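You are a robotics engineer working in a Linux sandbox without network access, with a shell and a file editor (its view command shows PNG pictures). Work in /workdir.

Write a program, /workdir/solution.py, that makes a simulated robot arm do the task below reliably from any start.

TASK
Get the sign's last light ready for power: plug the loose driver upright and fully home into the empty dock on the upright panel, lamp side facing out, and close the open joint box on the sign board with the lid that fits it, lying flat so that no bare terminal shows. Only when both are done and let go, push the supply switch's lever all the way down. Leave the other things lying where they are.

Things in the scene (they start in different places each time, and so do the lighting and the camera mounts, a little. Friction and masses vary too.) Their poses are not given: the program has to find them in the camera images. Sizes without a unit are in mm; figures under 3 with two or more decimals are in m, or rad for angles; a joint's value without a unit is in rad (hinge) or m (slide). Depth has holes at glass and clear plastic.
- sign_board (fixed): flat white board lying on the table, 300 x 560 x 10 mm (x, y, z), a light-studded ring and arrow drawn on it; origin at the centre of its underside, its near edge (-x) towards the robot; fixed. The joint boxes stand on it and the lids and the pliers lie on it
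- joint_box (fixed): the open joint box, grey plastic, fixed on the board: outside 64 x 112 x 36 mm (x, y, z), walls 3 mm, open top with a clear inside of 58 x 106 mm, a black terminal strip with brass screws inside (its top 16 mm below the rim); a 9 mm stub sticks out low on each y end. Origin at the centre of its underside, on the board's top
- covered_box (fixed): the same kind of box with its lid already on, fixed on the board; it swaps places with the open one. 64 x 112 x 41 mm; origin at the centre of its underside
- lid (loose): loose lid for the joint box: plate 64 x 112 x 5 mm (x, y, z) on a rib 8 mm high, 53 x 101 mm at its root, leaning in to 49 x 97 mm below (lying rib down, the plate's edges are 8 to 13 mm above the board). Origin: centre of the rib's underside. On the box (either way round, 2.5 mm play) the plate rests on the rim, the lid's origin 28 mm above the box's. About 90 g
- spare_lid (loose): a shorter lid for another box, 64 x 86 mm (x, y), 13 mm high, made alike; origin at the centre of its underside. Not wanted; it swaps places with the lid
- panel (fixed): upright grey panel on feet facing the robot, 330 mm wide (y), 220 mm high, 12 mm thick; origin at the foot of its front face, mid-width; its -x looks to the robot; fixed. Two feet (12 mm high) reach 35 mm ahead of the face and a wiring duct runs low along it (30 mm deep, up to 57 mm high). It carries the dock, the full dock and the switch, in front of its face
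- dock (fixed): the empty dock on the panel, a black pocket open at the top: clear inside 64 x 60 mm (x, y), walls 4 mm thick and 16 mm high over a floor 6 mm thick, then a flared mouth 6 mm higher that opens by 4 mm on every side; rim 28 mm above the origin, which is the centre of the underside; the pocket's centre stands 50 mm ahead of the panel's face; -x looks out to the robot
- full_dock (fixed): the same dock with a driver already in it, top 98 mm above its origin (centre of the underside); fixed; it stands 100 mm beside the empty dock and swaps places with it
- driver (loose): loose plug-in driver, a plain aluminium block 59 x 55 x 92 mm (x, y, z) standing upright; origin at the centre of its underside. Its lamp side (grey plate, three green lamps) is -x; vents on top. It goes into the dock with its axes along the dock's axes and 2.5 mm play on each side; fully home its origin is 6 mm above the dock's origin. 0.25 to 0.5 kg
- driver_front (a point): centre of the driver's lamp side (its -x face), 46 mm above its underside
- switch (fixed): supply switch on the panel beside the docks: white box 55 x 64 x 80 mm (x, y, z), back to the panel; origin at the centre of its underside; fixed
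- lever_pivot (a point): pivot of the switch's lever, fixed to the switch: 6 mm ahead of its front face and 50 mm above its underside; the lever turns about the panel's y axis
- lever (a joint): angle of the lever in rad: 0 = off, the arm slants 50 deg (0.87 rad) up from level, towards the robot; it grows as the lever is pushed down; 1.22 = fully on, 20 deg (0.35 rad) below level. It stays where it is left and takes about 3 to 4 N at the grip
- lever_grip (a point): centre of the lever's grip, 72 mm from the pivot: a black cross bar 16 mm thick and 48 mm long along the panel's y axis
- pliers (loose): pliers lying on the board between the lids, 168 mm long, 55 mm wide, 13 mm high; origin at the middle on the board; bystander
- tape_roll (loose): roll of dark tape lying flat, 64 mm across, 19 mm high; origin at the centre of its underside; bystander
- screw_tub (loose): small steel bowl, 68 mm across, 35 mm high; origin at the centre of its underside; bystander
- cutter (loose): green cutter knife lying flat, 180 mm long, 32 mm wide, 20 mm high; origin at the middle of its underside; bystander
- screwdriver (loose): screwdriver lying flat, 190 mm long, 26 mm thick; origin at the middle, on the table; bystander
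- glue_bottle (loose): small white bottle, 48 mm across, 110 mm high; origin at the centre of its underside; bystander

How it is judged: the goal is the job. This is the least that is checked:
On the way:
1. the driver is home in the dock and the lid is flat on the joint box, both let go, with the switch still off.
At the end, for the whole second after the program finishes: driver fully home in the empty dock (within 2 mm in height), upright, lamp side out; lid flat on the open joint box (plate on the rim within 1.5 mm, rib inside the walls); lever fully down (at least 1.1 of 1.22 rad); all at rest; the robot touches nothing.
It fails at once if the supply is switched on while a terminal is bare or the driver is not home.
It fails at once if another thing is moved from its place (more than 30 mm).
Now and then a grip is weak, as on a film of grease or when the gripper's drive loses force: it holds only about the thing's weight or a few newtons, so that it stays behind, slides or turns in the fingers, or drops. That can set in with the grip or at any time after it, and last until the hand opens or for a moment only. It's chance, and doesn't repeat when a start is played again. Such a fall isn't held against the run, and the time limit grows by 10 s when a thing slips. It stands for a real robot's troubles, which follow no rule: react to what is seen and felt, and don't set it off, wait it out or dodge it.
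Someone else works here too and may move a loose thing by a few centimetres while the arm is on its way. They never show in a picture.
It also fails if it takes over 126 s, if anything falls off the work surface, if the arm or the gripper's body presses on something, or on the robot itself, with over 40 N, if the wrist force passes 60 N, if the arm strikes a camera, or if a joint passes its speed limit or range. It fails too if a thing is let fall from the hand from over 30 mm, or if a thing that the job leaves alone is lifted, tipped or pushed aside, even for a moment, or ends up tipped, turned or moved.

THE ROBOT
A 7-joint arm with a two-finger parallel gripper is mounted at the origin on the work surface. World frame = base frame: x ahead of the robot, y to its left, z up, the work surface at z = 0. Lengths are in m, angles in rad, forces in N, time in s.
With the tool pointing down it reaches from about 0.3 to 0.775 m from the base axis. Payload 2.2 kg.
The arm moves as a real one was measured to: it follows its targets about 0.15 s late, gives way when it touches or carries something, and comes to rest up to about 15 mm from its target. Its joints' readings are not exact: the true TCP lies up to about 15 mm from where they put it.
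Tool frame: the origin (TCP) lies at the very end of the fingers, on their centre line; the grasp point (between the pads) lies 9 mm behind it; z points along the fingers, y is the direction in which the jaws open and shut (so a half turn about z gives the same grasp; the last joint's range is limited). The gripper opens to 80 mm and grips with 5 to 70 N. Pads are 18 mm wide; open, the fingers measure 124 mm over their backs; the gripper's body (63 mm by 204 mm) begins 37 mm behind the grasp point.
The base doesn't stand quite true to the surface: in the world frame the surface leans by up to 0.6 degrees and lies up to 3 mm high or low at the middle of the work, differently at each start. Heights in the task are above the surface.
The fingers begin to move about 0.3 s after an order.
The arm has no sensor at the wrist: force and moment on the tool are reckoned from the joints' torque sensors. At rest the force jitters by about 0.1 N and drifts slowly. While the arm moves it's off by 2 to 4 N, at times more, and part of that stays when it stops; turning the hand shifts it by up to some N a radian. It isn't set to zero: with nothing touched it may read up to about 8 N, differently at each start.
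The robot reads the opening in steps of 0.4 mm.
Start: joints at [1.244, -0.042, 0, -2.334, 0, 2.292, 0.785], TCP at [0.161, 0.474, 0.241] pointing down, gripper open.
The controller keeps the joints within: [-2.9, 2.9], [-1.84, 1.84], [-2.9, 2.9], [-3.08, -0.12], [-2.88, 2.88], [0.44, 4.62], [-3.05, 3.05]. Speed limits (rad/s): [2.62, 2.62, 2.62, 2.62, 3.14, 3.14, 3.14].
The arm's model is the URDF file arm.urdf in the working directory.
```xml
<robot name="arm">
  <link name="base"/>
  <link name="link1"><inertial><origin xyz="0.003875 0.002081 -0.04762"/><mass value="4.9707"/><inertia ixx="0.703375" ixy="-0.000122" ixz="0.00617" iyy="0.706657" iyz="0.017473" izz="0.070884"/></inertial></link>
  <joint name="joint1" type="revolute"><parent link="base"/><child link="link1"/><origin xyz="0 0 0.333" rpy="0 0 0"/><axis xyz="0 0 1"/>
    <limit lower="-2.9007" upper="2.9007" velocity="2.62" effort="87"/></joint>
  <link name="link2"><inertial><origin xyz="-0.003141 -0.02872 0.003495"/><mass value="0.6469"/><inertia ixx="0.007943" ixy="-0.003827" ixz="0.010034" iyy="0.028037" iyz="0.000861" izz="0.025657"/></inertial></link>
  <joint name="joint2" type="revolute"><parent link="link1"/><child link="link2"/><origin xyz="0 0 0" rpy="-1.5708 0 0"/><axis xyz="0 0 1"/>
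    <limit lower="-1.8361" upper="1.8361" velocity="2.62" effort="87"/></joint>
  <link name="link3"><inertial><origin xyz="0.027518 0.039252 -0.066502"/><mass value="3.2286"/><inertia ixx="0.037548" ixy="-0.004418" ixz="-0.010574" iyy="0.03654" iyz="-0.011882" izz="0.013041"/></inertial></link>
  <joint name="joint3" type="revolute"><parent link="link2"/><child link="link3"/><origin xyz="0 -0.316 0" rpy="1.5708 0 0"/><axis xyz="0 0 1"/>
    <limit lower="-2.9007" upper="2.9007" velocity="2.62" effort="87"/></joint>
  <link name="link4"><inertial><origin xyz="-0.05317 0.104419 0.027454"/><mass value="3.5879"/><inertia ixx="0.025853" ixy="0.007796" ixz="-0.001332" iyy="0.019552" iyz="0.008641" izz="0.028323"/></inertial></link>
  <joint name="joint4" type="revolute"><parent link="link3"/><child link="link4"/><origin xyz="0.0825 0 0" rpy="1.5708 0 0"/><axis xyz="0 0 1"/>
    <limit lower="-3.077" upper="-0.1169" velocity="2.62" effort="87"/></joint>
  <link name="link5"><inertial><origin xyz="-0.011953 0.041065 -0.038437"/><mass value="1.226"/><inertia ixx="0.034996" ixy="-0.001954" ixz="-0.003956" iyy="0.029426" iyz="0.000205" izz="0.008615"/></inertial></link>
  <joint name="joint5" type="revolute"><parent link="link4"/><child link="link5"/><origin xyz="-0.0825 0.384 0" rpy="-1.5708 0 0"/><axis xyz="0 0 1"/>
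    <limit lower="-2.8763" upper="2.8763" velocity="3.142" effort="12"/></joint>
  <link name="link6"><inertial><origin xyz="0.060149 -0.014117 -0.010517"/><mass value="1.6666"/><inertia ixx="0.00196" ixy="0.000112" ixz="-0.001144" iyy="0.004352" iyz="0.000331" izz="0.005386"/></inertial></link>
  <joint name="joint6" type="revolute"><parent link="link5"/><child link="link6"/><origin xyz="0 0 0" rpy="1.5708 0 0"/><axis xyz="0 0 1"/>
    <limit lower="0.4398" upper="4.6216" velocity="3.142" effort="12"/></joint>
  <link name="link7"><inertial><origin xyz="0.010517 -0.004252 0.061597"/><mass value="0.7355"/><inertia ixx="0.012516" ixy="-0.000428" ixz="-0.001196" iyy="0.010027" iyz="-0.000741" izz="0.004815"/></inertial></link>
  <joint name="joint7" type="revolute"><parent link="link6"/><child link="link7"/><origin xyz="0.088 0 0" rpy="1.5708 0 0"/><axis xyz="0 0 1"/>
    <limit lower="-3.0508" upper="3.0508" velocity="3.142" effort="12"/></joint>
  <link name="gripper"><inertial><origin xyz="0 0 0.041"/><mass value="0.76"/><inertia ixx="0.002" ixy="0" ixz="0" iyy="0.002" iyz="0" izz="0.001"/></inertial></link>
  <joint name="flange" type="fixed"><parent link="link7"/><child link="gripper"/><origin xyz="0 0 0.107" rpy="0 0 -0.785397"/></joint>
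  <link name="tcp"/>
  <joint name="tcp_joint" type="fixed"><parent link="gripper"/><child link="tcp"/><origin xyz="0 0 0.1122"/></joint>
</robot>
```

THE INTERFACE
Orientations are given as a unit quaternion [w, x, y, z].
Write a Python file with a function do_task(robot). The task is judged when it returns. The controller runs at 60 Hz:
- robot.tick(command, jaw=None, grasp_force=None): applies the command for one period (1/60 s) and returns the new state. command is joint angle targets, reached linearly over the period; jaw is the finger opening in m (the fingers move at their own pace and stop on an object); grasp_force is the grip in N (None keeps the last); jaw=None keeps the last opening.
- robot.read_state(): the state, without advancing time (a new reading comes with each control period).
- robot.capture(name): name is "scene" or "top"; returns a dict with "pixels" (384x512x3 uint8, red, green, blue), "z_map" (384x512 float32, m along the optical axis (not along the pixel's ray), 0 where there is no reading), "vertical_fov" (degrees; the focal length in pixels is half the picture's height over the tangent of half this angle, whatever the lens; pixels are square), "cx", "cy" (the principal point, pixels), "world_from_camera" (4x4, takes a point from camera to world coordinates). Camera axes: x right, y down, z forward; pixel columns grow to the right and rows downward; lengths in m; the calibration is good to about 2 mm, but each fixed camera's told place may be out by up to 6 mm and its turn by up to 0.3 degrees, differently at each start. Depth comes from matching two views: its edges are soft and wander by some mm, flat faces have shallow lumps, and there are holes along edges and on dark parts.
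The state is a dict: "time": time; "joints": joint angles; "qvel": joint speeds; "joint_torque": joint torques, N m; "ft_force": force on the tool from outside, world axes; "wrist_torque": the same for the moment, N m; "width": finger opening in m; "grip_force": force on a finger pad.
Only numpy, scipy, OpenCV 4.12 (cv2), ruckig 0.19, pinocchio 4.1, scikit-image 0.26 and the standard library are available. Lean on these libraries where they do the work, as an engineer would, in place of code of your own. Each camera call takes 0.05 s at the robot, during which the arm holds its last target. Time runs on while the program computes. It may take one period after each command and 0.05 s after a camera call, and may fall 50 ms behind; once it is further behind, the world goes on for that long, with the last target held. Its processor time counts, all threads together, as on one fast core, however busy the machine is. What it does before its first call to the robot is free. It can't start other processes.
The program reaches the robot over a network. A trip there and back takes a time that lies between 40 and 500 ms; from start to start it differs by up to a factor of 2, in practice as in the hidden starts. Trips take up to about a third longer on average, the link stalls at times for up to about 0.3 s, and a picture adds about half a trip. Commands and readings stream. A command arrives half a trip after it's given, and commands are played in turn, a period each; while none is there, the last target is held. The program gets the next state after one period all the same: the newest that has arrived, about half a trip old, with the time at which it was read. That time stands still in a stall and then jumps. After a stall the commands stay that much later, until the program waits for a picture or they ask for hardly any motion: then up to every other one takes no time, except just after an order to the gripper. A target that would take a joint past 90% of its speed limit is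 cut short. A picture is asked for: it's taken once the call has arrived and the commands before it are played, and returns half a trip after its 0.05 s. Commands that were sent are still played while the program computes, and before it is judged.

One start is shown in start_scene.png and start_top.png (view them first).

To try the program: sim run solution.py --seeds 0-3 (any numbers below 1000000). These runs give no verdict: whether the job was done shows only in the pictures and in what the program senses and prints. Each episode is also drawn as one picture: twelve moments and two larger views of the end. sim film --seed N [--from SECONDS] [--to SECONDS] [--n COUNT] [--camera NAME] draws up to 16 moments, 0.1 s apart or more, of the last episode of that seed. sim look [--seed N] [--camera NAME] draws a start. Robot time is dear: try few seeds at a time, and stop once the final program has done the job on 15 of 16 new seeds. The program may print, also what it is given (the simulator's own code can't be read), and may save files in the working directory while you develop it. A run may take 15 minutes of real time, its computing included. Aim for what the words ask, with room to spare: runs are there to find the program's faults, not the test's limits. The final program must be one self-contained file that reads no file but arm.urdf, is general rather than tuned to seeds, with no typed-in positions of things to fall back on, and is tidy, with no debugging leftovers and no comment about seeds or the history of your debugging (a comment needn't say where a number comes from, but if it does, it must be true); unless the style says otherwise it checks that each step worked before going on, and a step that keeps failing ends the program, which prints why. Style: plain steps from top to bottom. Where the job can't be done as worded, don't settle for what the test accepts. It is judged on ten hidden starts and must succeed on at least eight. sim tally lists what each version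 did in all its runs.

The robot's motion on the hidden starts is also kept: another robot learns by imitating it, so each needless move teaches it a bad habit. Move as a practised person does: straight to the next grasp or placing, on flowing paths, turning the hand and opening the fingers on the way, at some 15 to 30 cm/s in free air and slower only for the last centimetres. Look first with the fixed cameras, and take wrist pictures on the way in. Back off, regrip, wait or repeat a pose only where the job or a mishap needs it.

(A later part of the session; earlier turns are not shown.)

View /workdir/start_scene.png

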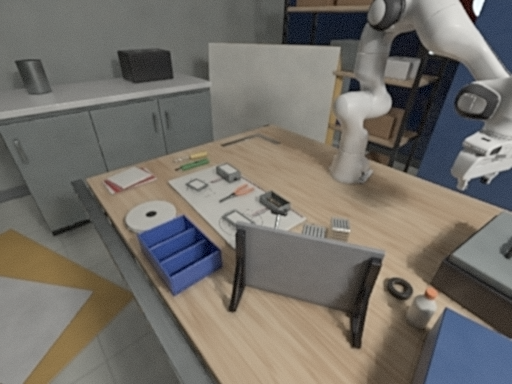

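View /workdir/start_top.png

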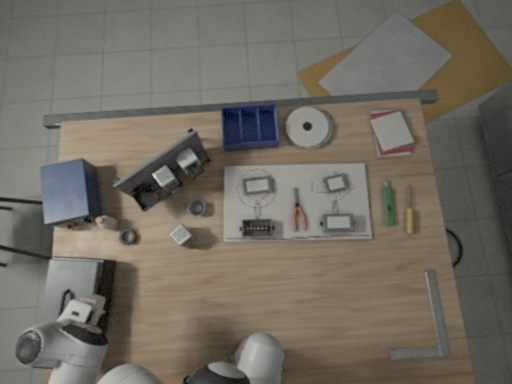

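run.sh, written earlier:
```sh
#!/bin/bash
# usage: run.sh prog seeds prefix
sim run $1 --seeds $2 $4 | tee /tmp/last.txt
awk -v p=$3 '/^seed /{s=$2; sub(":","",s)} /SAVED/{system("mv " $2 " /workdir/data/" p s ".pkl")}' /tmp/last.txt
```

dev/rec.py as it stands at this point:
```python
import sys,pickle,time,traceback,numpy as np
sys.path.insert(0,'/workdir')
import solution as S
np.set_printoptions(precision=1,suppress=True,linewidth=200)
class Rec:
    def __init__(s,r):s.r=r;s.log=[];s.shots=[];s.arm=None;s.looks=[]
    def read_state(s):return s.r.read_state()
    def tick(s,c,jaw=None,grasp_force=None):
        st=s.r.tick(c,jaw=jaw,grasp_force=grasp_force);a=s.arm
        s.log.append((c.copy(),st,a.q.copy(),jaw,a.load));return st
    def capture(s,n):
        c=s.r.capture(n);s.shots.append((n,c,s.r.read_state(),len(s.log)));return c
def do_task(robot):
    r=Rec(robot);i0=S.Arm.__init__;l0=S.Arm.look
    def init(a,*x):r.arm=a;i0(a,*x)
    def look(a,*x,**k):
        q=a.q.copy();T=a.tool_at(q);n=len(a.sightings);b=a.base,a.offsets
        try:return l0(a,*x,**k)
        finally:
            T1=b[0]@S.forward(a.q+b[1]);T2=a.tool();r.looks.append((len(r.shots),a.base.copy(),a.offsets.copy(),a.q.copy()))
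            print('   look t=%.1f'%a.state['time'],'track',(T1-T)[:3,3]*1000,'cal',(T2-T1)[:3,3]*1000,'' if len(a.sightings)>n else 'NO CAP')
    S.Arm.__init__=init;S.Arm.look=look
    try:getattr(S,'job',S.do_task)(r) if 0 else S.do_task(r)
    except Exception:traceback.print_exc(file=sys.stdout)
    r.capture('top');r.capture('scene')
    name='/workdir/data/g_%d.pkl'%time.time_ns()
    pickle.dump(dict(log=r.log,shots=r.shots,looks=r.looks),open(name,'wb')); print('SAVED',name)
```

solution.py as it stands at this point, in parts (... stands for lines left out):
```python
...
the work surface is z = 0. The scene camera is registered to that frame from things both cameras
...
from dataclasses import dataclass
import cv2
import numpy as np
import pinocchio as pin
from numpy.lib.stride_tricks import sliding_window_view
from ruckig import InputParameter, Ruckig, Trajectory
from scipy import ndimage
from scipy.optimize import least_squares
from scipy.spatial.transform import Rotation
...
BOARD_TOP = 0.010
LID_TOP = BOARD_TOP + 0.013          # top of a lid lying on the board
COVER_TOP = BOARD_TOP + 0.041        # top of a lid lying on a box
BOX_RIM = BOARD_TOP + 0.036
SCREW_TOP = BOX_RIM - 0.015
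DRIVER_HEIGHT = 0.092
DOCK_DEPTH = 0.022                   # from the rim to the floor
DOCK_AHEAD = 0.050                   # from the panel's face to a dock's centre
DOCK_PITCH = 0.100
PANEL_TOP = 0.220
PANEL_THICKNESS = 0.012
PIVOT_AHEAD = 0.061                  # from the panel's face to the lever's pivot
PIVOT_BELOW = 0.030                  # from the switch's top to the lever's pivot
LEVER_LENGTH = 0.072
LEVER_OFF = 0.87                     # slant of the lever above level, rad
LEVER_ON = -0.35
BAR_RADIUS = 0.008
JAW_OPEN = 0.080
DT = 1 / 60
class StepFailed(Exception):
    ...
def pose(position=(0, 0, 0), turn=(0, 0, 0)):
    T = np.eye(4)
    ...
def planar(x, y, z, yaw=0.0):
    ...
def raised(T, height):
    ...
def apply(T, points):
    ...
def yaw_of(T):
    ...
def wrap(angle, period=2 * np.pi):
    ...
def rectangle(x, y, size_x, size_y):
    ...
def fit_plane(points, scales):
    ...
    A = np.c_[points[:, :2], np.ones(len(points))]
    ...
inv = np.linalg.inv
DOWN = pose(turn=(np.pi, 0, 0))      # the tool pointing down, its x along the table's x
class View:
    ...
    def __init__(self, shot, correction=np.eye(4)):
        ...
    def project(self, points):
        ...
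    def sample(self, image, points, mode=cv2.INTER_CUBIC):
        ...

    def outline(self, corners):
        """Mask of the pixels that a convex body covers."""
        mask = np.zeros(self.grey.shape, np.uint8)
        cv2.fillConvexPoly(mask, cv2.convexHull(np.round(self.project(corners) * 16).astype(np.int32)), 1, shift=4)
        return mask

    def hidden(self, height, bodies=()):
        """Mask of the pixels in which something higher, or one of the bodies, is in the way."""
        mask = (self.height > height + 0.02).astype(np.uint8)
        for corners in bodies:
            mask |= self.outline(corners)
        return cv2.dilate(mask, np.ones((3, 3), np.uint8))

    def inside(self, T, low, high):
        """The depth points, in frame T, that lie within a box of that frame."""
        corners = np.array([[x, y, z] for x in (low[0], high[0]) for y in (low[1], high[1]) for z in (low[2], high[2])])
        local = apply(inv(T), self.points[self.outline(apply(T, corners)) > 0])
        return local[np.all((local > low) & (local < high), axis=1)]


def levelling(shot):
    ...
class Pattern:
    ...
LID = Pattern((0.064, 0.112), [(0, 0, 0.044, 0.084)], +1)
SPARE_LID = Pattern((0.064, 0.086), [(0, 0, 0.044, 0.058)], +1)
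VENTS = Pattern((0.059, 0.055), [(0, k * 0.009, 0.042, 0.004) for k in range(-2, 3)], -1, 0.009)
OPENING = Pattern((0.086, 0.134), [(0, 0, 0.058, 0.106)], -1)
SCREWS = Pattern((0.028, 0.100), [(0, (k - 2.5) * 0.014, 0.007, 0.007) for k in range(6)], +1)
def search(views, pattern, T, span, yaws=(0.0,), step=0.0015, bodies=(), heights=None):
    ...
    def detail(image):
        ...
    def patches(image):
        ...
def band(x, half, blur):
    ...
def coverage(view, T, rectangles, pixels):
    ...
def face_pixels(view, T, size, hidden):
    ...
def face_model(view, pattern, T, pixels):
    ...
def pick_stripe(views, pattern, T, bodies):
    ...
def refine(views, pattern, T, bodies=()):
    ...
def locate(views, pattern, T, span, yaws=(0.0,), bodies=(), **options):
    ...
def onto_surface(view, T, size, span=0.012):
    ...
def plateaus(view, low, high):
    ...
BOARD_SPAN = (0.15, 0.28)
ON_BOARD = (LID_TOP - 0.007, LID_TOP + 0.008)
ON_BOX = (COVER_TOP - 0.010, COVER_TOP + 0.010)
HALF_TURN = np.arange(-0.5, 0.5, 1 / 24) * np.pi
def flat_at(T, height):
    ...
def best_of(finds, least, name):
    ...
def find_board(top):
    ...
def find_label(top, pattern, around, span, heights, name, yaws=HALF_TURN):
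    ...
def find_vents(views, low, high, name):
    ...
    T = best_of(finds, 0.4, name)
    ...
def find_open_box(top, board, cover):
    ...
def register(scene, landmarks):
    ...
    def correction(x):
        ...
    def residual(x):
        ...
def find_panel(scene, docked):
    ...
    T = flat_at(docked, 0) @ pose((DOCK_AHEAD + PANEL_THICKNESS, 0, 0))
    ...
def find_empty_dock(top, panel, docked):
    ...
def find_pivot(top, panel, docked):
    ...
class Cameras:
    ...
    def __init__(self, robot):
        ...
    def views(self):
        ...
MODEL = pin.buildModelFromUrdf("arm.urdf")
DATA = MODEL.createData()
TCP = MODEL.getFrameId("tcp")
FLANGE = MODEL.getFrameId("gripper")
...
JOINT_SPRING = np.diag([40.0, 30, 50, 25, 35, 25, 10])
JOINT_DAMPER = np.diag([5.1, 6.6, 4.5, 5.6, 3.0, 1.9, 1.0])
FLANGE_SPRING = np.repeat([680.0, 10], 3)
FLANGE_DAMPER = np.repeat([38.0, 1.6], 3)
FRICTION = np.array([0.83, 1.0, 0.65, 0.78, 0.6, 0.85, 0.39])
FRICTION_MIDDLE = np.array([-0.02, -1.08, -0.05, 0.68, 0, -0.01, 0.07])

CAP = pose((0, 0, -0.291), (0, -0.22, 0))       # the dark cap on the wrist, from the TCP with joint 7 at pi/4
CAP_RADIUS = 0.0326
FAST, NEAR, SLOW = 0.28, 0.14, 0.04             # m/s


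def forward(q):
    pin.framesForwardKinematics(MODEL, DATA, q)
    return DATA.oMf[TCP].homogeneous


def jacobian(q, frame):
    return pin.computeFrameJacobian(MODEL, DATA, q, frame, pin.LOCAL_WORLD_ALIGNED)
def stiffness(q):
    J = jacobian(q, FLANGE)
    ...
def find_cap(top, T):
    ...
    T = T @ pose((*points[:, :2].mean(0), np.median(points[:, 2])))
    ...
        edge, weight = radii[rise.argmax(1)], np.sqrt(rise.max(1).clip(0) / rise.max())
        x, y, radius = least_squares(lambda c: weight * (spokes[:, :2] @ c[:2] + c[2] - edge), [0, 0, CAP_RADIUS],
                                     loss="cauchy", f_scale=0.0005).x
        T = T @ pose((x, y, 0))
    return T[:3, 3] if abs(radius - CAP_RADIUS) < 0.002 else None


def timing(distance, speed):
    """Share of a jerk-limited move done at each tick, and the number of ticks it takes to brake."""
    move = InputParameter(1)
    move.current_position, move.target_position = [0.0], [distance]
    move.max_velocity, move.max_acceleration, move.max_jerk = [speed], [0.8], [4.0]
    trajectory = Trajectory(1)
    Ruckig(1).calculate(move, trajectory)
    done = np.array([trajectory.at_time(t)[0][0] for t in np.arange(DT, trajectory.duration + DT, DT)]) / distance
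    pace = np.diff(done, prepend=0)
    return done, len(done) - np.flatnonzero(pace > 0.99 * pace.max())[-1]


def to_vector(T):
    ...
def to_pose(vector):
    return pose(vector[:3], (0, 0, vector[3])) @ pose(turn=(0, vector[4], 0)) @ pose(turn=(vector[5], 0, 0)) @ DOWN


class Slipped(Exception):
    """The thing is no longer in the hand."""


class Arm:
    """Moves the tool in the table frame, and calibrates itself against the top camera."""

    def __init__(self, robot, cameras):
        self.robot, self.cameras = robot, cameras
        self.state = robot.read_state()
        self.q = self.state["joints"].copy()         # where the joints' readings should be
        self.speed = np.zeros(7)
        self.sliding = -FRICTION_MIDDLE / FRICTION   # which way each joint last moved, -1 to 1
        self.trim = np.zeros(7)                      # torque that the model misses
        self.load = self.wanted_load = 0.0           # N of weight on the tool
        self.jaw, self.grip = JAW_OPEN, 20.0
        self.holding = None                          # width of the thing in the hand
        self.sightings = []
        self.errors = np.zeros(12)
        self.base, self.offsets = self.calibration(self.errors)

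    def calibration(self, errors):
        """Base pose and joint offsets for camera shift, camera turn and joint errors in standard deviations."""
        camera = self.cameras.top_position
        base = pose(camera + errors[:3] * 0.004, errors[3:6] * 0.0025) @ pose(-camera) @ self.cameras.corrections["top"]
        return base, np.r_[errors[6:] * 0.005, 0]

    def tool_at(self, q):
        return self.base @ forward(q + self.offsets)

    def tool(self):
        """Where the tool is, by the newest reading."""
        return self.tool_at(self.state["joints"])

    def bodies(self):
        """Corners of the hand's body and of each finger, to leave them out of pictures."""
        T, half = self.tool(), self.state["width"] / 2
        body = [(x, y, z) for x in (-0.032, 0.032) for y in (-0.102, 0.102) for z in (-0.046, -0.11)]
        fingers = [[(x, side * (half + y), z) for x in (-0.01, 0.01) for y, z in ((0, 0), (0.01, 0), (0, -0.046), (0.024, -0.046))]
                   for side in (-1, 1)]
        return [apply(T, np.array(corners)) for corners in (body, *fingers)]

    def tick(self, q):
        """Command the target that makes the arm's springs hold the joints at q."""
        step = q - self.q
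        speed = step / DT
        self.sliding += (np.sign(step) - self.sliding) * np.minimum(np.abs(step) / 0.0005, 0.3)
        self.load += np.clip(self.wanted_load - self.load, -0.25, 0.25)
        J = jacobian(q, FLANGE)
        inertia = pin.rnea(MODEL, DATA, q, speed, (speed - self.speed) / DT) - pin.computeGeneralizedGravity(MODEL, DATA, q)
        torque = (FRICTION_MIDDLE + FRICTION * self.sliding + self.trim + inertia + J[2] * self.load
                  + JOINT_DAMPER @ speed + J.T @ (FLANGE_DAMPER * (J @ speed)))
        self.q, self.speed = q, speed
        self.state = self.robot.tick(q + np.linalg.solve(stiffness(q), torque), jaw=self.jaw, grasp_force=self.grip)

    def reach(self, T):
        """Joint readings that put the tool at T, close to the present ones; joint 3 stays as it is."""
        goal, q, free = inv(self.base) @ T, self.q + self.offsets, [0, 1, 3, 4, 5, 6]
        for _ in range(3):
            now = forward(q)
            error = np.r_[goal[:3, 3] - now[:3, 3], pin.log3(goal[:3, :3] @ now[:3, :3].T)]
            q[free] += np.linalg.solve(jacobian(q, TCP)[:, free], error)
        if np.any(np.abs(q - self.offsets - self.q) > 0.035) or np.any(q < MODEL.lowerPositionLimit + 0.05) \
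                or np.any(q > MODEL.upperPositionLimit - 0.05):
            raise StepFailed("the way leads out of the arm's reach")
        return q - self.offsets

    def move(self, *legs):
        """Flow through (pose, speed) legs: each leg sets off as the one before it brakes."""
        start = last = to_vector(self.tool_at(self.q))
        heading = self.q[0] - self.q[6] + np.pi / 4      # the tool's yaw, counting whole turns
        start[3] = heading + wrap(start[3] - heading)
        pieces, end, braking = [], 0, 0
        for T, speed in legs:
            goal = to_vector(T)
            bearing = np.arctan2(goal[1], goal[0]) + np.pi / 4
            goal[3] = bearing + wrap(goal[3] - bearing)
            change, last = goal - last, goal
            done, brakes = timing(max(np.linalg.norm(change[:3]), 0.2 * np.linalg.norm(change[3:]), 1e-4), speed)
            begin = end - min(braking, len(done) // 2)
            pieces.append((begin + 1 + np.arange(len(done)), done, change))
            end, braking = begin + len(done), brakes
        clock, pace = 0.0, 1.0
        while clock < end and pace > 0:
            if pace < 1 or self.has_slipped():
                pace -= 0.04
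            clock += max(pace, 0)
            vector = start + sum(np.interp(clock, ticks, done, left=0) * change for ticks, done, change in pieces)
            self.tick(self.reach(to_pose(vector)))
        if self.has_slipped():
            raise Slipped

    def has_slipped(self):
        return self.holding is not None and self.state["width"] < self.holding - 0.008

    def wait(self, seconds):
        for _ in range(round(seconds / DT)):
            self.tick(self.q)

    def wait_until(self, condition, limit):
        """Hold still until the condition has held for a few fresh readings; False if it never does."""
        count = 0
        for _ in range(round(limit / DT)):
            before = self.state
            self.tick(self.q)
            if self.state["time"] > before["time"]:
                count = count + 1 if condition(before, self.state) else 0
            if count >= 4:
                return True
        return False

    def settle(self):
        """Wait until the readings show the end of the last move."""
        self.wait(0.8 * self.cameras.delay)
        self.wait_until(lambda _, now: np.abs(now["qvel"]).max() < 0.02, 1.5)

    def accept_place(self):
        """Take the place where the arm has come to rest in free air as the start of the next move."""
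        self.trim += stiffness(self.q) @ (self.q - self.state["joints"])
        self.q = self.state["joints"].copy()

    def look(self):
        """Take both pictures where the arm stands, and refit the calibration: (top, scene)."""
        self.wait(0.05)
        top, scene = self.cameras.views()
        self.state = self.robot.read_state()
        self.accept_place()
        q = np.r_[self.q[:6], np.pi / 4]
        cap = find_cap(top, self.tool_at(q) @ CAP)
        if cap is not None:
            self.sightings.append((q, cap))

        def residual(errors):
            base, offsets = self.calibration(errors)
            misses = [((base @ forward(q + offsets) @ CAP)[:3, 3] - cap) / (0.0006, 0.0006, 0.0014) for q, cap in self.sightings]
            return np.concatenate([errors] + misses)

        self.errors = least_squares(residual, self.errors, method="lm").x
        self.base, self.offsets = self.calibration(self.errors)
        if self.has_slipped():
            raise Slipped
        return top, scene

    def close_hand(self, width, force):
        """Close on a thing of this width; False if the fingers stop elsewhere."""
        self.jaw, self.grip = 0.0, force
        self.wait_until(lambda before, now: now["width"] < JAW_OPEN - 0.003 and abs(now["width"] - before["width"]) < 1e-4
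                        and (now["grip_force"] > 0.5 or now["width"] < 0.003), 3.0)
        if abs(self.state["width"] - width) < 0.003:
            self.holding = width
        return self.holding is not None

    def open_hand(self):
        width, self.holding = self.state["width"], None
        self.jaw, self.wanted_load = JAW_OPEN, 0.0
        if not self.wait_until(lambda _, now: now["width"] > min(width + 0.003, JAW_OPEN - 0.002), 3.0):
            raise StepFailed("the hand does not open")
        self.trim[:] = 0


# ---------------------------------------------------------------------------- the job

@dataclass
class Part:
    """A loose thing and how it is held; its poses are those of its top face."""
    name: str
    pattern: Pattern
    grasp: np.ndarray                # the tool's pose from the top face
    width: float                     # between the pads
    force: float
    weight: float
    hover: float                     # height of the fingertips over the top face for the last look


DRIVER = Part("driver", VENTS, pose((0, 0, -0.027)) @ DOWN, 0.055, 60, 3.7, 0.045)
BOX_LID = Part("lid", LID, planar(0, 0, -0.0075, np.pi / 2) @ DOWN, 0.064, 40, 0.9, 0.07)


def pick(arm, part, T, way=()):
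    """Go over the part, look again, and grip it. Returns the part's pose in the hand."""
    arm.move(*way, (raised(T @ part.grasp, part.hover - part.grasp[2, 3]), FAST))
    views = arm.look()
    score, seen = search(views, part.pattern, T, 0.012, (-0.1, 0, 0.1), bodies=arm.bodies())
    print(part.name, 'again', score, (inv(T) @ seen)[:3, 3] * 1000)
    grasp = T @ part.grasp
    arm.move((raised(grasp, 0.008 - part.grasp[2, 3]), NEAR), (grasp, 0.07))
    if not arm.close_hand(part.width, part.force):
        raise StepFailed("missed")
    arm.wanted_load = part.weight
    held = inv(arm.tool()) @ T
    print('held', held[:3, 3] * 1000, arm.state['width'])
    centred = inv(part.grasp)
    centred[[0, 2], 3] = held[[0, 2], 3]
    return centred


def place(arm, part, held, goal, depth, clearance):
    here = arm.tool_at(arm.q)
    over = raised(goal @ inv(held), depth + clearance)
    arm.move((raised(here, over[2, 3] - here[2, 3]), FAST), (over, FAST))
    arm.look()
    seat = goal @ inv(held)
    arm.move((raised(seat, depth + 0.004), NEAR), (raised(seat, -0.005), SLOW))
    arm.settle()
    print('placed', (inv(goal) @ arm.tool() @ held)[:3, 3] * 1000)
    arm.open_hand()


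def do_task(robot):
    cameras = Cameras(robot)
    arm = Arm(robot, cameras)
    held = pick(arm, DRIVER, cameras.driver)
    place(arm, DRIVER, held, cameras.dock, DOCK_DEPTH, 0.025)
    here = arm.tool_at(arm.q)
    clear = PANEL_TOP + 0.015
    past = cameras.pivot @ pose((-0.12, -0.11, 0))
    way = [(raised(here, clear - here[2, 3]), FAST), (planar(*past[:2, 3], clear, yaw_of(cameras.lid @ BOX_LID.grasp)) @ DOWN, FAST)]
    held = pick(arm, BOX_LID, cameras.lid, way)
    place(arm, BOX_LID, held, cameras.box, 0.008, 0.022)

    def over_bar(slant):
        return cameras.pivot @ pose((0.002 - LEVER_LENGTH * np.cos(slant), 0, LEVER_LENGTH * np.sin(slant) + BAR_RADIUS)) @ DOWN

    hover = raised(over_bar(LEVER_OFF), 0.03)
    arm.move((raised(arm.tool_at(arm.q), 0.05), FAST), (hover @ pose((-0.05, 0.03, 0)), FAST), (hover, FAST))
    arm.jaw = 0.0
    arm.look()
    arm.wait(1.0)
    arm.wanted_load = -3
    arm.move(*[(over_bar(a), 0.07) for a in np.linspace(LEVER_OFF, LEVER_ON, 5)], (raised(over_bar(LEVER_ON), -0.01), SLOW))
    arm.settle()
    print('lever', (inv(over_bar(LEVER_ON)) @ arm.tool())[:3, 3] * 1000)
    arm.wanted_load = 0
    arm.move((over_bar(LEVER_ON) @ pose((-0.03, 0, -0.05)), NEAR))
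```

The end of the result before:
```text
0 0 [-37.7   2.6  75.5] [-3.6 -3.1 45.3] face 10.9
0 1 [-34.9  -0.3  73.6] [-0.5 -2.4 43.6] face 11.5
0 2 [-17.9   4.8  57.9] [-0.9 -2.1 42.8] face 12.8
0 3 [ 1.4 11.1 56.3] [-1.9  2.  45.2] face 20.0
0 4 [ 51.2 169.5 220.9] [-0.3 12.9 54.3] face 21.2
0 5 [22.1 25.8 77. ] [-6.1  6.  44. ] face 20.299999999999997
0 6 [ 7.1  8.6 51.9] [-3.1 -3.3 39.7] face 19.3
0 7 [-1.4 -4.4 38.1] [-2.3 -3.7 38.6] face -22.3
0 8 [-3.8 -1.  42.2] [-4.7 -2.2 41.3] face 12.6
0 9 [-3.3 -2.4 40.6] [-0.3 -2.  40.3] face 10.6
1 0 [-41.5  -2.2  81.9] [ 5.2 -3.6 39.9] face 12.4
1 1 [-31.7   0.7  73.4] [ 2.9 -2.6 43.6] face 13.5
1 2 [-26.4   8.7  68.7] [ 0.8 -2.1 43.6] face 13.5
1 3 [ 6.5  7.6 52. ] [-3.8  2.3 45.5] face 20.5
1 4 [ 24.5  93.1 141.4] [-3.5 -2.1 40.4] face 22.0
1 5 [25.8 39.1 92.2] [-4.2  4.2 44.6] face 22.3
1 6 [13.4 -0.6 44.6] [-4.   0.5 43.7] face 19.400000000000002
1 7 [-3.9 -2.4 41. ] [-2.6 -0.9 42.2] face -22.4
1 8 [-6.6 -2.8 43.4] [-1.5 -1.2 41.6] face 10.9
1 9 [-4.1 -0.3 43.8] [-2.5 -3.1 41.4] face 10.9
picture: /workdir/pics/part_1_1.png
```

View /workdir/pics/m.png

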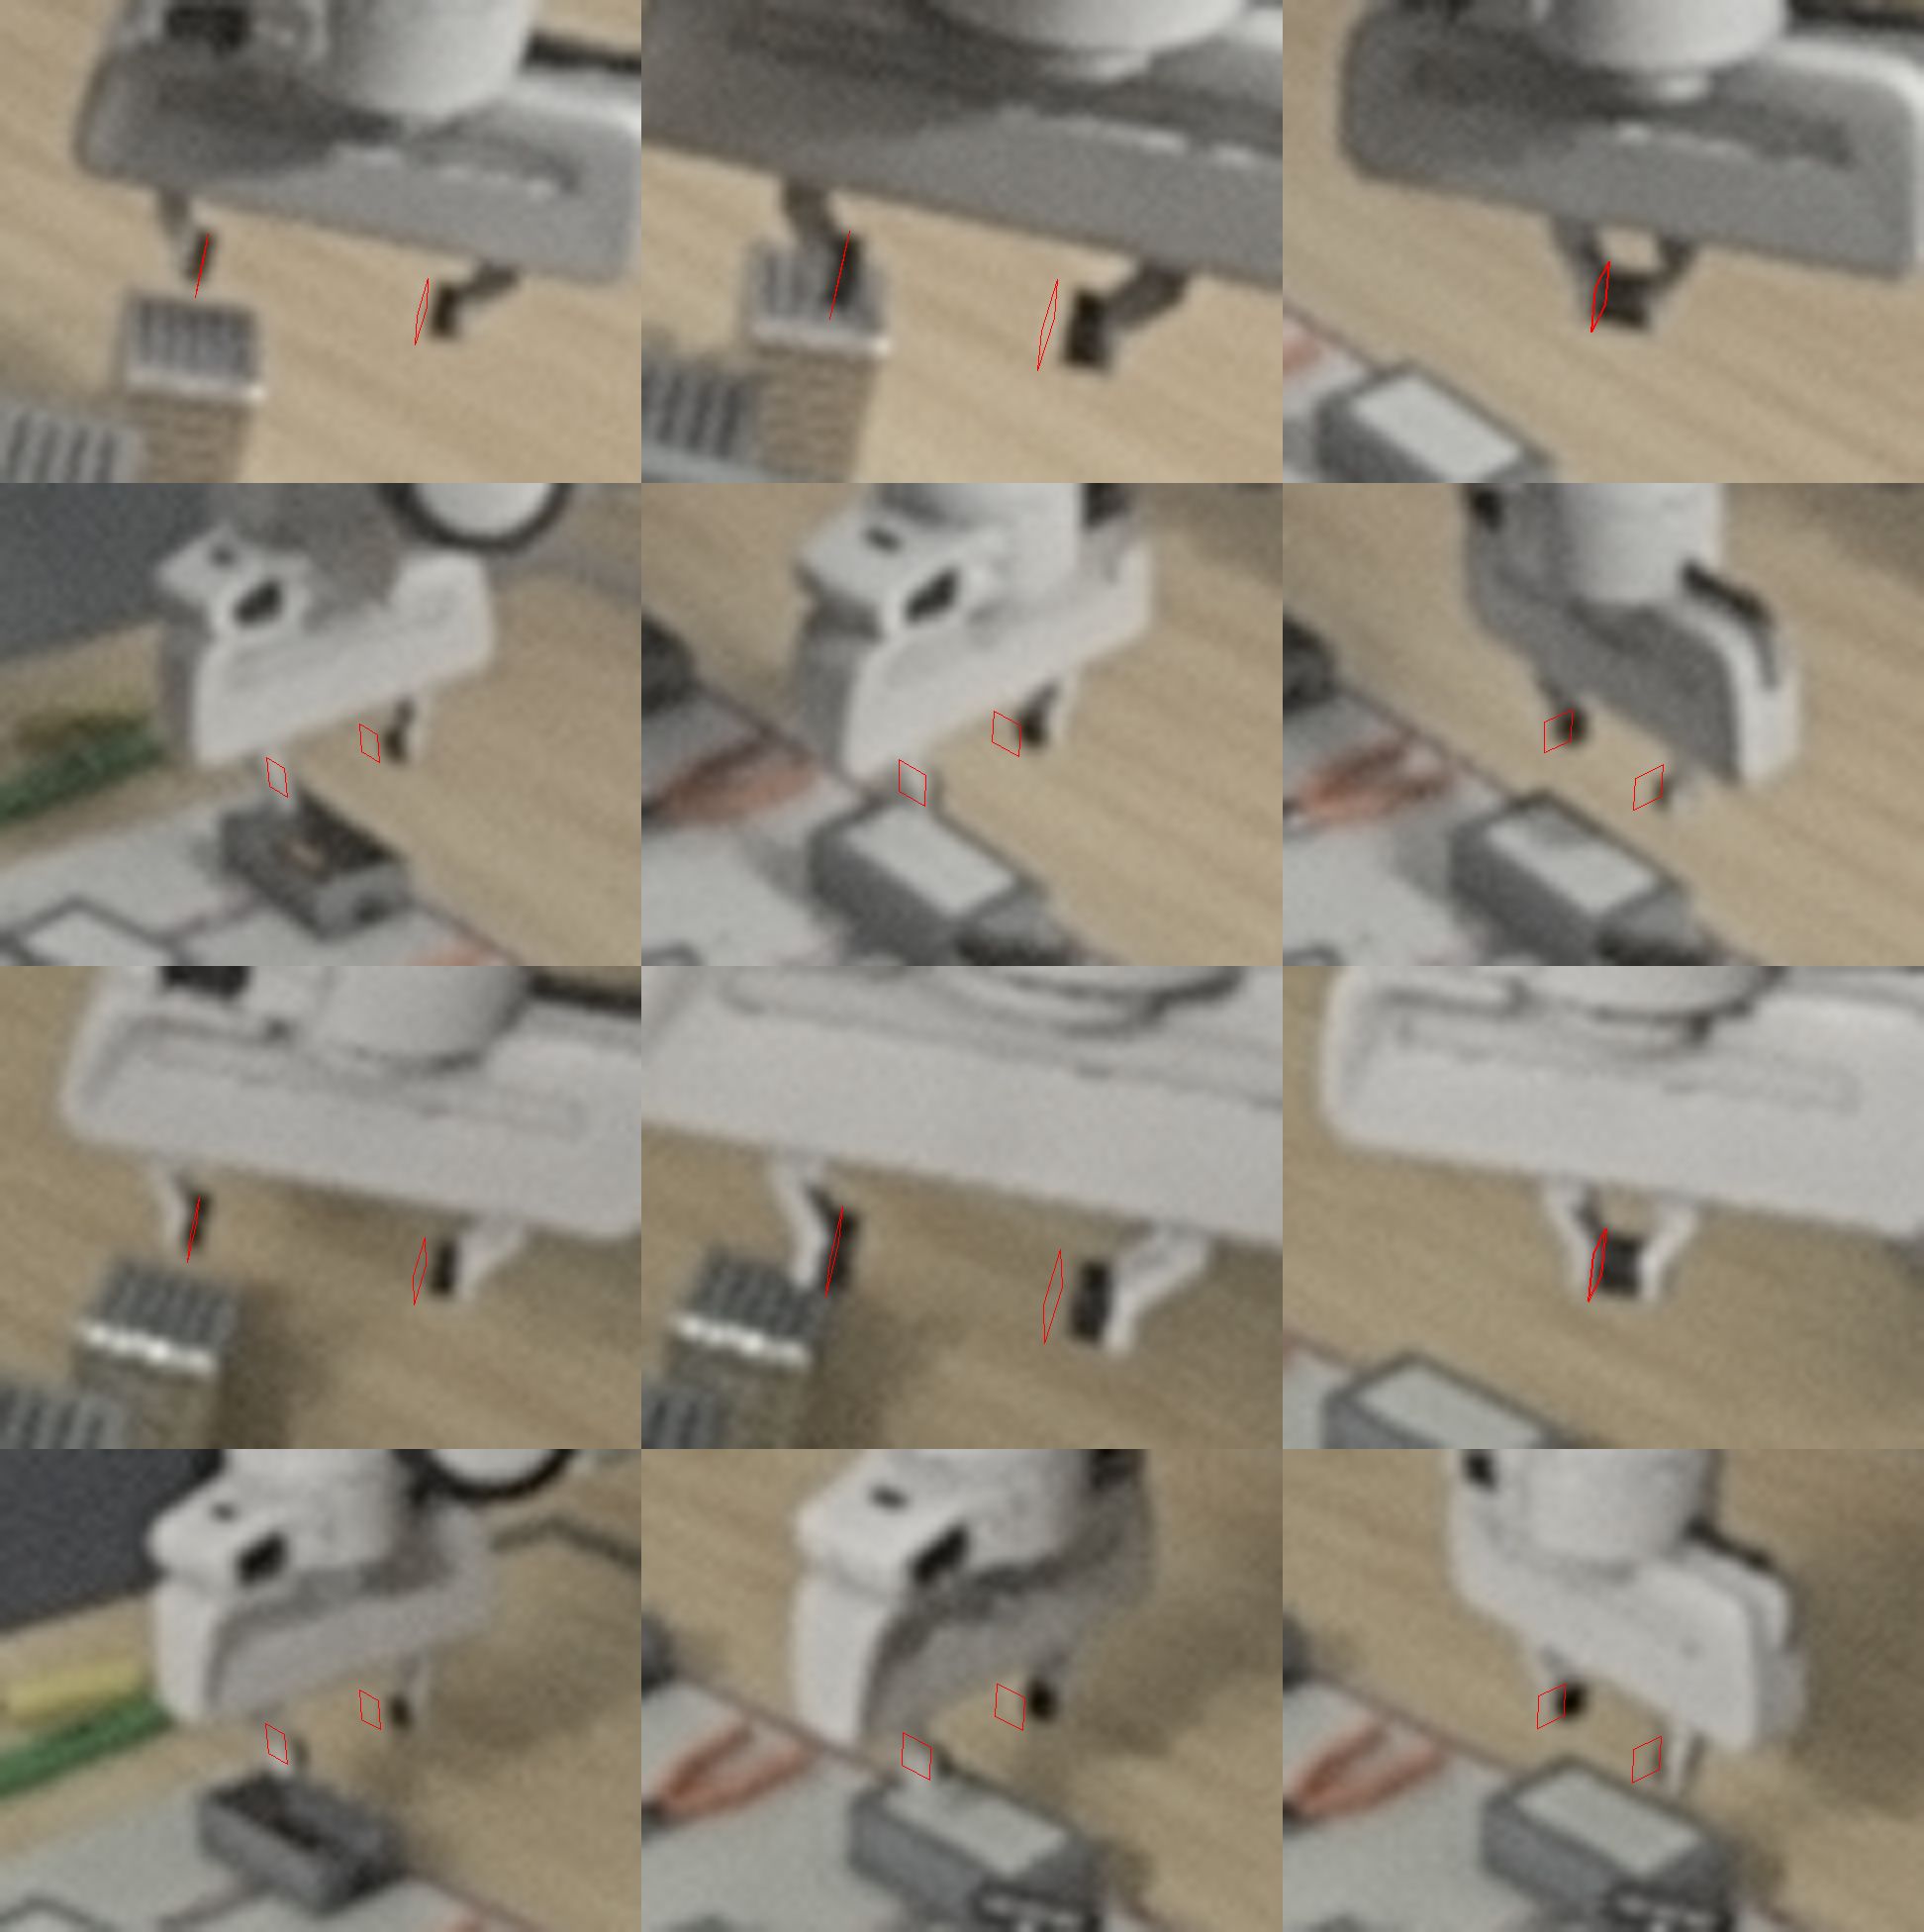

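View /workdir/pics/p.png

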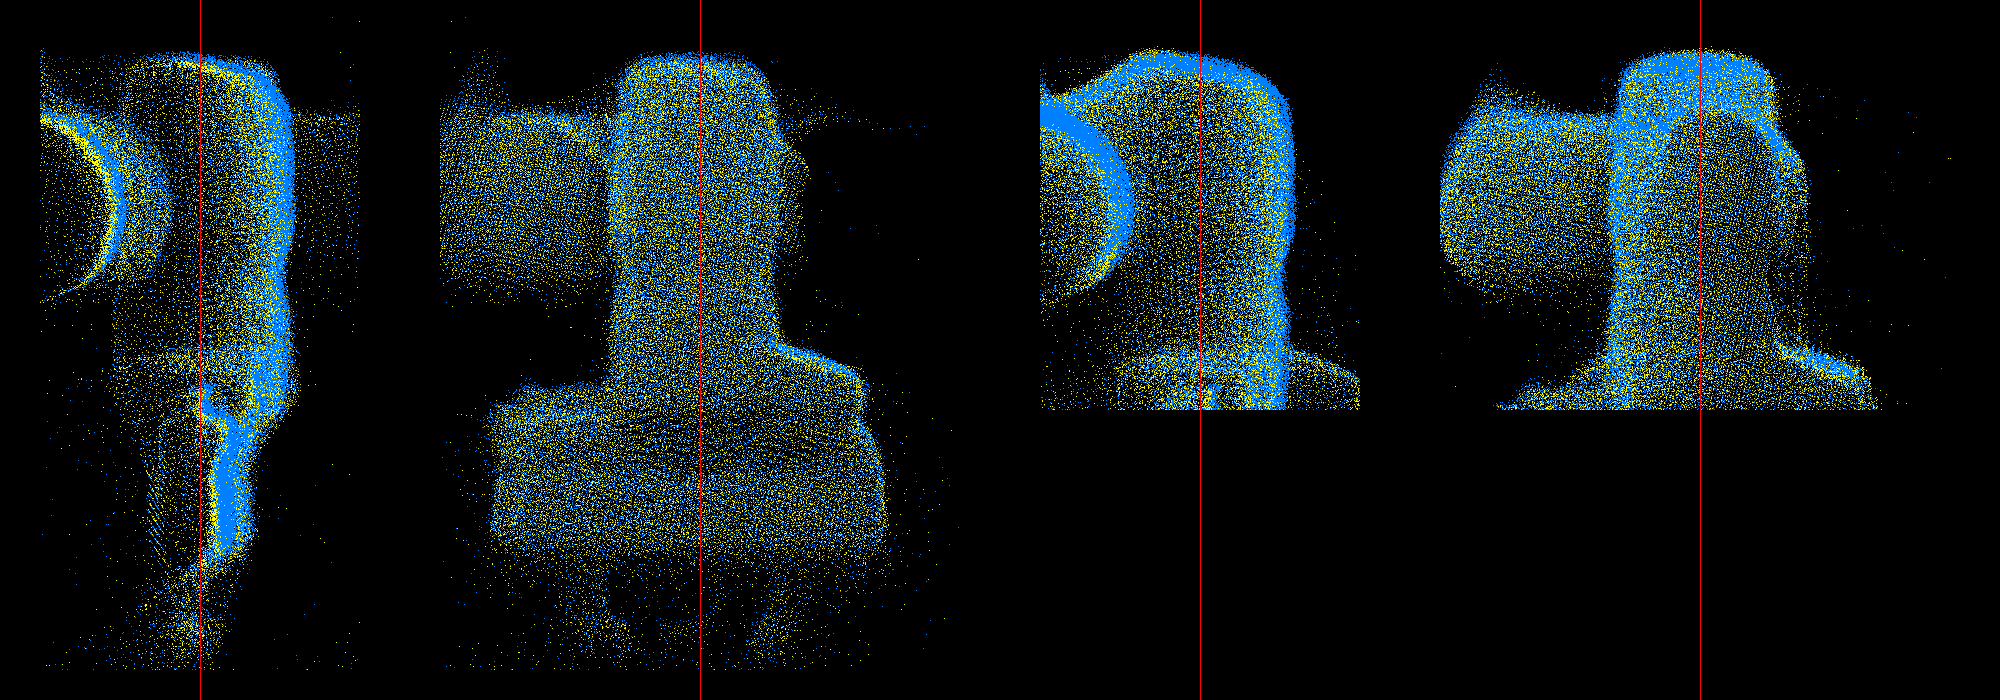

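```bash
cd /workdir; cat > dev/ed2.py <<'E'
s=open('solution.py').read()
def rep(a,b):
    global s
    assert a in s,a
    s=s.replace(a,b)
rep('''CAP_RADIUS = 0.0326
''','''CAP_RADIUS = 0.0326
HAND_SIDE = 0.016                               # half the hand's thickness, low on its body
HAND_LEVEL = -0.059                             # the tool z at which that is measured
JOINT_ERRORS = np.array([0.005, 0.007, 0.007, 0.007, 0.015, 0.015])
''')
rep("errors[6:] * 0.005","errors[6:] * JOINT_ERRORS")
rep('''def timing(''','''def find_hand(scene, T):
    """Where the scene camera shows the hand's flat side and its ends, as (axis, offset, error) from pose T."""
    towards = apply(inv(T), scene.camera[:3, 3])
    side, frontal = np.sign(towards[0]), abs(towards[0]) / np.linalg.norm(towards[:2])
    points = scene.inside(T, (-0.04, -0.125, HAND_LEVEL - 0.007), (0.04, 0.125, HAND_LEVEL + 0.007))
    middle = points[np.abs(points[:, 1]) < 0.075]
    if len(middle) < 40 or frontal < 0.5:
        return []
    x = np.median(middle[:, 0])
    finds = [(0, x - side * HAND_SIDE, 0.001)]
    if frontal > 0.9:
        finds.append((1, np.mean(np.percentile(points[np.abs(points[:, 0] - x) < 0.006, 1], (2, 98))), 0.0025))
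    return finds


def timing(''')
rep('''        body = [(x, y, z) for x in (-0.032, 0.032) for y in (-0.102, 0.102) for z in (-0.046, -0.11)]
''','''        body = [(side * x, y, z) for side in (-1, 1) for x, z in ((0.018, -0.046), (0.032, -0.11)) for y in (-0.102, 0.102)]
''')
a=s.index('        q = np.r_[self.q[:6], np.pi / 4]');b=s.index('        self.errors = least_squares')
s=s[:a]+'''        q = np.r_[self.q[:6], np.pi / 4]
        cap = find_cap(top, self.tool_at(q) @ CAP)
        if cap is not None:
            self.sightings.append((q, CAP[:3, 3], cap, np.diag(1 / np.array([0.0006, 0.0006, 0.0014]))))
        T, spot = self.tool(), np.array([0, 0, HAND_LEVEL])
        for axis, offset, error in find_hand(scene, T):
            self.sightings.append((self.q, spot, apply(T, spot) + offset * T[:3, axis], T[None, :3, axis] / error))

        def residual(errors):
            base, offsets = self.calibration(errors)
            return np.concatenate([errors] + [weights @ (apply(base @ forward(q + offsets), spot) - seen)
                                              for q, spot, seen, weights in self.sightings])

'''+s[b:]
rep("        self.sightings = []\n","        self.sightings = []                          # (readings, spot on the tool, where it was seen, weights)\n")
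rep('''def pick(''','''def look_in_hand(arm, scene, part, held):
    """The part's pose in the hand, corrected by the scene camera."""
    T, bodies = arm.tool() @ held, arm.bodies()
    half = np.array(part.pattern.size) / 2 - 0.009
    points = scene.inside(T, (*-half, -0.035), (*half, 0.008), scene.hidden(T[2, 3], bodies, 5))
    sunk = np.median(points[:, 2]) if len(points) > 8 else 0.0
    plane = T @ pose((0, 0, sunk if abs(sunk) > 0.004 else 0))
    score, seen, covariance = locate([scene], part.pattern, plane, 0.012, bodies=bodies)
    print('in hand', len(points), round(sunk * 1000, 1), round(score, 2), (inv(T) @ seen)[:3, 3] * 1000, np.sqrt(np.diag(covariance)) * 1000, np.degrees(yaw_of(inv(T) @ seen)).round(1))
    if score < 0.5:
        return held
    ray = apply(inv(T), scene.camera[:3, 3])
    along_ray = np.c_[np.eye(2), -ray[:2] / ray[2]]
    root = inv(np.linalg.cholesky(covariance[:2, :2] + np.eye(2) * 0.0006 ** 2))
    A = np.vstack([root @ along_ray, [0, 0, 1 / 0.002], np.diag(1 / np.array(part.play))])
    b = np.r_[root @ along_ray @ (inv(T) @ seen)[:3, 3], sunk / 0.002, 0, 0, 0]
    shift, misfit = np.linalg.lstsq(A, b, rcond=None)[:2]
    if misfit[0] > 16:                               # it has slid in the fingers: go by the picture alone
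        shift = np.linalg.solve(A[:3], b[:3])
    print('  shift', shift * 1000, misfit)
    return held @ pose(shift)


def pick(''')
rep("    hover: float  ","    play: tuple                      # how far it may lie from where the arm believes, per axis\n    hover: float  ")
rep("60, 3.7, 0.045)","60, 3.7, (0.002, 0.003, 0.001), 0.045)");rep("40, 0.9, 0.07)","40, 0.9, (0.002, 0.0015, 0.001), 0.07)")
rep('''    def hidden(self, height, bodies=()):''','''    def hidden(self, height, bodies=(), margin=3):''');rep("np.ones((3, 3), np.uint8))","np.ones((margin, margin), np.uint8))")
rep("def inside(self, T, low, high):","def inside(self, T, low, high, hidden=0):");rep("apply(T, corners)) > 0])","apply(T, corners)) > hidden])")
rep('''    arm.look()
    seat =''','''    held = look_in_hand(arm, arm.look()[1], part, held)
    seat =''')
rep("0.14, 0.04  ","0.14, 0.03  ")
rep('''        self.jaw, self.wanted_load = JAW_OPEN, 0.0
''','''        self.jaw, self.wanted_load = JAW_OPEN, 0.0
        self.q, self.trim = self.state["joints"].copy(), np.zeros(7)     # stop pressing
''')
rep("        self.trim[:] = 0\n","")
rep('''    arm.move((raised(arm.tool_at(arm.q), 0.05), FAST), (hover @ pose((-0.05, 0.03, 0)), FAST), (hover, FAST))
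    arm.jaw = 0.0
    arm.look()
    arm.wait(1.0)
''','''    arm.move((raised(arm.tool_at(arm.q), 0.05), FAST), (hover @ pose((-0.05, 0.03, 0)), FAST), (hover, FAST), close_before_end=0.9)
    top, scene = arm.look()
    for v in (top, scene):
        score, T, _ = locate([v], LID, cameras.box, 0.012, bodies=arm.bodies())
        print('lid on box', round(score, 2), (inv(cameras.box) @ T)[:3, 3] * 1000)
    for G in (cameras.dock, flat_at(cameras.panel @ pose((-0.05, 0, 0)), cameras.dock[2, 3])):
        score, T, _ = locate([scene], VENTS, G, 0.012, bodies=arm.bodies())
        P = scene.inside(G, (-0.022, -0.02, -0.03), (0.0, 0.02, 0.04))
        print('driver in dock', round(score, 2), (inv(G) @ T)[:3, 3] * 1000, len(P), np.median(P[:, 2]).round(4) * 1000)
''')
rep("def move(self, *legs):","def move(self, *legs, close_before_end=None):")
rep('''            clock += max(pace, 0)
''','''            clock += max(pace, 0)
            if close_before_end is not None and (end - clock) * DT < close_before_end:
                self.jaw = 0.0
''')
rep("(grasp, 0.07))","(grasp, 0.07), close_before_end=0.2)")
rep("    grasp = T @ part.grasp\n","    grasp, arm.grip = T @ part.grasp, part.force\n")
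rep("0.002 - LEVER","0.003 - LEVER")
open('solution.py','w').write(s)
s=open('dev/rec.py').read()
rep("'' if len(a.sightings)>n else 'NO CAP')","len(a.sightings)-n,a.offsets*1000)")
open('dev/rec.py','w').write(s)
E
python dev/ed2.py; dev/run.sh dev/rec.py 1-4 r
```

```text
seed 1: ran (30.3 s, 0.46 s of it while the program computed)
  peaks (forces smoothed over 0.04 s; joint_speed as a share of its limit): {'wrist_N': 22.79, 'joint_speed': 0.45}
  printed:
       look t=3.5 track [ 0.9 -0.2 -0.6] cal [-9.   6.8  0.5] 3 [  2.2   0.2   5.   -1.4  16.8 -12.5   0. ]
    driver again 0.6290105581283569 [1.5 1.5 0. ]
    held [ -0.4   0.2 -26.9] 0.054908000000000005
       look t=8.1 track [ 0.5  1.6 -1.5] cal [ 1.3  2.  -0.3] 3 [-1.2  1.1  6.9  0.9 23.1 -3.1  0. ]
    in hand 100 -0.8 0.78 [ 3.8 -9.2  0. ] [ 0.9  0.2 17.5] -0.9
      shift [ 2.1 -8.7 -0.8] [10.8]
    placed [-1.3 -3.6  2.5]
       look t=14.1 track [ 0.7 -0.4 -0.8] cal [-0.2  2.3 -0.6] 2 [-1.1 -3.   7.7 -6.9 23.1  1.3  0. ]
    lid again 0.9603261351585388 [ 1.5 -0.   0. ]
    held [ 0.2 -0.5 -6.8] 0.063441
       look t=18.7 track [-1.   0.7 -0.2] cal [-0.2  2.7 -0.6] 2 [ -1.2  -5.    8.3 -13.   23.7   0.8   0. ]
    in hand 43 -3.6 0.67 [-9.7 -0.7  0. ] [ 2.   2.5 60.8] -6.1
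      shift [-4.6  0.2  0.3] [14.6]
    placed [ 0.9 -1.1  6.9]
       look t=24.6 track [ 0.8  0.4 -1.3] cal [-0.5  0.1 -0.5] 3 [ -1.1  -4.3   8.3 -13.   24.8  -0.2   0. ]
    lid on box 0.98 [-1.1  1.6  0. ]
    lid on box 0.88 [-7.8 -4.4  0. ]
    driver in dock 0.75 [-4.6  3.7  0. ] 103 2.4
    driver in dock 0.73 [-3.   0.8  0. ] 91 2.8
    lever [-5.6 -0.1 -5.7]
    SAVED /workdir/data/g_1799218012443718998.pkl
seed 2: ran (35.15 s, 0.38 s of it while the program computed)
  peaks (forces smoothed over 0.04 s; joint_speed as a share of its limit): {'wrist_N': 18.3, 'joint_speed': 0.52}; upsets: ['driver was moved 19 mm at 2.8 s']
  printed:
       look t=4.3 track [ 0.8  0.1 -0.8] cal [-1.9  1.9  2.8] 3 [ -0.5   0.    0.6   1.   27.9 -22.8   0. ]
    driver again 0.6393006443977356 [ 12. -12.   0.]
    held [ -0.4  -0.4 -26.8] 0.054908000000000005
       look t=9.4 track [0.5 1.3 0.6] cal [ 1.  -0.2  0.6] 3 [ -3.4  -0.9   1.6   3.8  27.5 -20.9   0. ]
    in hand 114 -3.6 0.64 [20.  -3.3  0. ] [ 1.3  0.2 15.7] -3.0
      shift [15.2 -3.1 -3.6] [52.]
    placed [1.1 0.1 1.9]
       look t=17.3 track [-0.1 -0.7 -1.6] cal [ 4.6  3.8 -0.7] 2 [ -0.5  -7.1   4.3  -7.4  25.  -16.8   0. ]
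    lid again 0.9418985843658447 [ 0.  -1.5  0. ]
    held [ 0.2  0.1 -7.1] 0.063441
       look t=22.0 track [-1.2  0.6  2.3] cal [ 1.1 -0.1 -0.2] 2 [ -1.1  -6.9   6.6  -6.2  24.7 -17.7   0. ]
    in hand 50 0.4 0.95 [-8.  -2.1 -0. ] [ 1.4  2.2 40.5] -4.4
      shift [-4.5  0.1  1. ] [8.8]
    placed [ 1.8 -0.4  3.8]
       look t=28.7 track [ 0.7  0.7 -1.3] cal [-0.3 -0.4  0.1] 3 [ -1.   -7.1   6.1  -6.4  23.5 -19.2   0. ]
    lid on box 0.96 [ 2.4 -1.4  0. ]
    lid on box 0.92 [ 1.6 -0.9  0. ]
    driver in dock 0.64 [-3.2  0.1  0. ] 99 1.6
    driver in dock 0.77 [-2.8  0.4  0. ] 81 1.0
    lever [-3.6  0.3 -2.6]
    SAVED /workdir/data/g_1799218022007457154.pkl
seed 3: ran (8.43 s, 0.23 s of it while the program computed)
  peaks (forces smoothed over 0.04 s; joint_speed as a share of its limit): {'wrist_N': 34.09, 'joint_speed': 0.22}; upsets: ['driver was moved 25 mm at 1.9 s']
  printed:
       look t=3.7 track [ 0.8  0.5 -0.8] cal [-6.7 -6.6 -2.8] 3 [ -0.9   2.6  -1.3  -3.9   7.3 -25.4   0. ]
    driver again 0.38158392906188965 [0. 6. 0.]
    Traceback (most recent call last):
      File "/workdir/dev/rec.py", line 23, in do_task
        try:getattr(S,'job',S.do_task)(r) if 0 else S.do_task(r)
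                                                    ~~~~~~~~~^^^
      File "/workdir/solution.py", line 796, in do_task
        held = pick(arm, DRIVER, cameras.driver)
      File "/workdir/solution.py", line 772, in pick
        raise StepFailed("missed")
    solution.StepFailed: missed
    SAVED /workdir/data/g_1799217966543207461.pkl
seed 4: ran (30.41 s, 0.45 s of it while the program computed)
  peaks (forces smoothed over 0.04 s; joint_speed as a share of its limit): {'wrist_N': 22.22, 'joint_speed': 0.5}
  printed:
       look t=3.4 track [ 0.6  0.1 -0.5] cal [-11.   -0.6  -5.8] 3 [  0.4   4.6   1.7  -5.1  27.7 -21.    0. ]
    driver again 0.6937271356582642 [-1.5 -0.   0. ]
    held [ -0.7   0.5 -27.4] 0.054537
       look t=8.0 track [ 1.2  1.  -0.5] cal [-0.7 -1.4  1.3] 3 [ -4.5   2.8   3.    3.8  29.4 -28.5   0. ]
    in hand 94 -2.6 0.73 [  3.2 -10.9   0. ] [ 0.9  0.2 17.9] -1.2
      shift [  1.4 -10.3  -1. ] [14.7]
    placed [-0.2 -3.2  0.3]
       look t=14.8 track [-0.1 -0.7 -1.6] cal [0.4 1.1 1.6] 2 [ -1.6  -6.5  -1.7  -7.6  23.6 -24.2   0. ]
    lid again 0.9545610547065735 [0. 0. 0.]
    held [ 0.2 -0.3 -6.7] 0.063441
       look t=18.9 track [-1.1  0.6  2. ] cal [ 1.3 -0.   0.4] 2 [ -2.9  -6.9   1.7  -7.9  21.7 -23.4   0. ]
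    in hand 70 -2.2 0.94 [-3.5 -1.6 -0. ] [ 0.8  1.1 25.3] -0.9
      shift [-2.5 -0.5  0.4] [3.9]
    placed [ 1.6 -0.4  4.4]
       look t=24.7 track [ 0.6  0.8 -1.3] cal [-0.4 -0.1  0.5] 3 [ -2.7  -9.4   1.1  -8.   22.3 -26.3   0. ]
    lid on box 0.97 [ 2.8 -0.7  0. ]
    lid on box 0.93 [ 3.1 -1.4  0. ]
    driver in dock 0.74 [-1.3  4.   0. ] 80 -1.0
    driver in dock 0.81 [0.9 1.7 0. ] 81 -0.4
    lever [-3.6 -0.6 -5.9]
    SAVED /workdir/data/g_1799218011748375019.pkl
seed 1 drawn, picture: /workdir/pics/film_24_1.png
seed 2 drawn, picture: /workdir/pics/film_24_2.png
seed 3 drawn, picture: /workdir/pics/film_24_3.png
seed 4 drawn, picture: /workdir/pics/film_24_4.png
4 run
```

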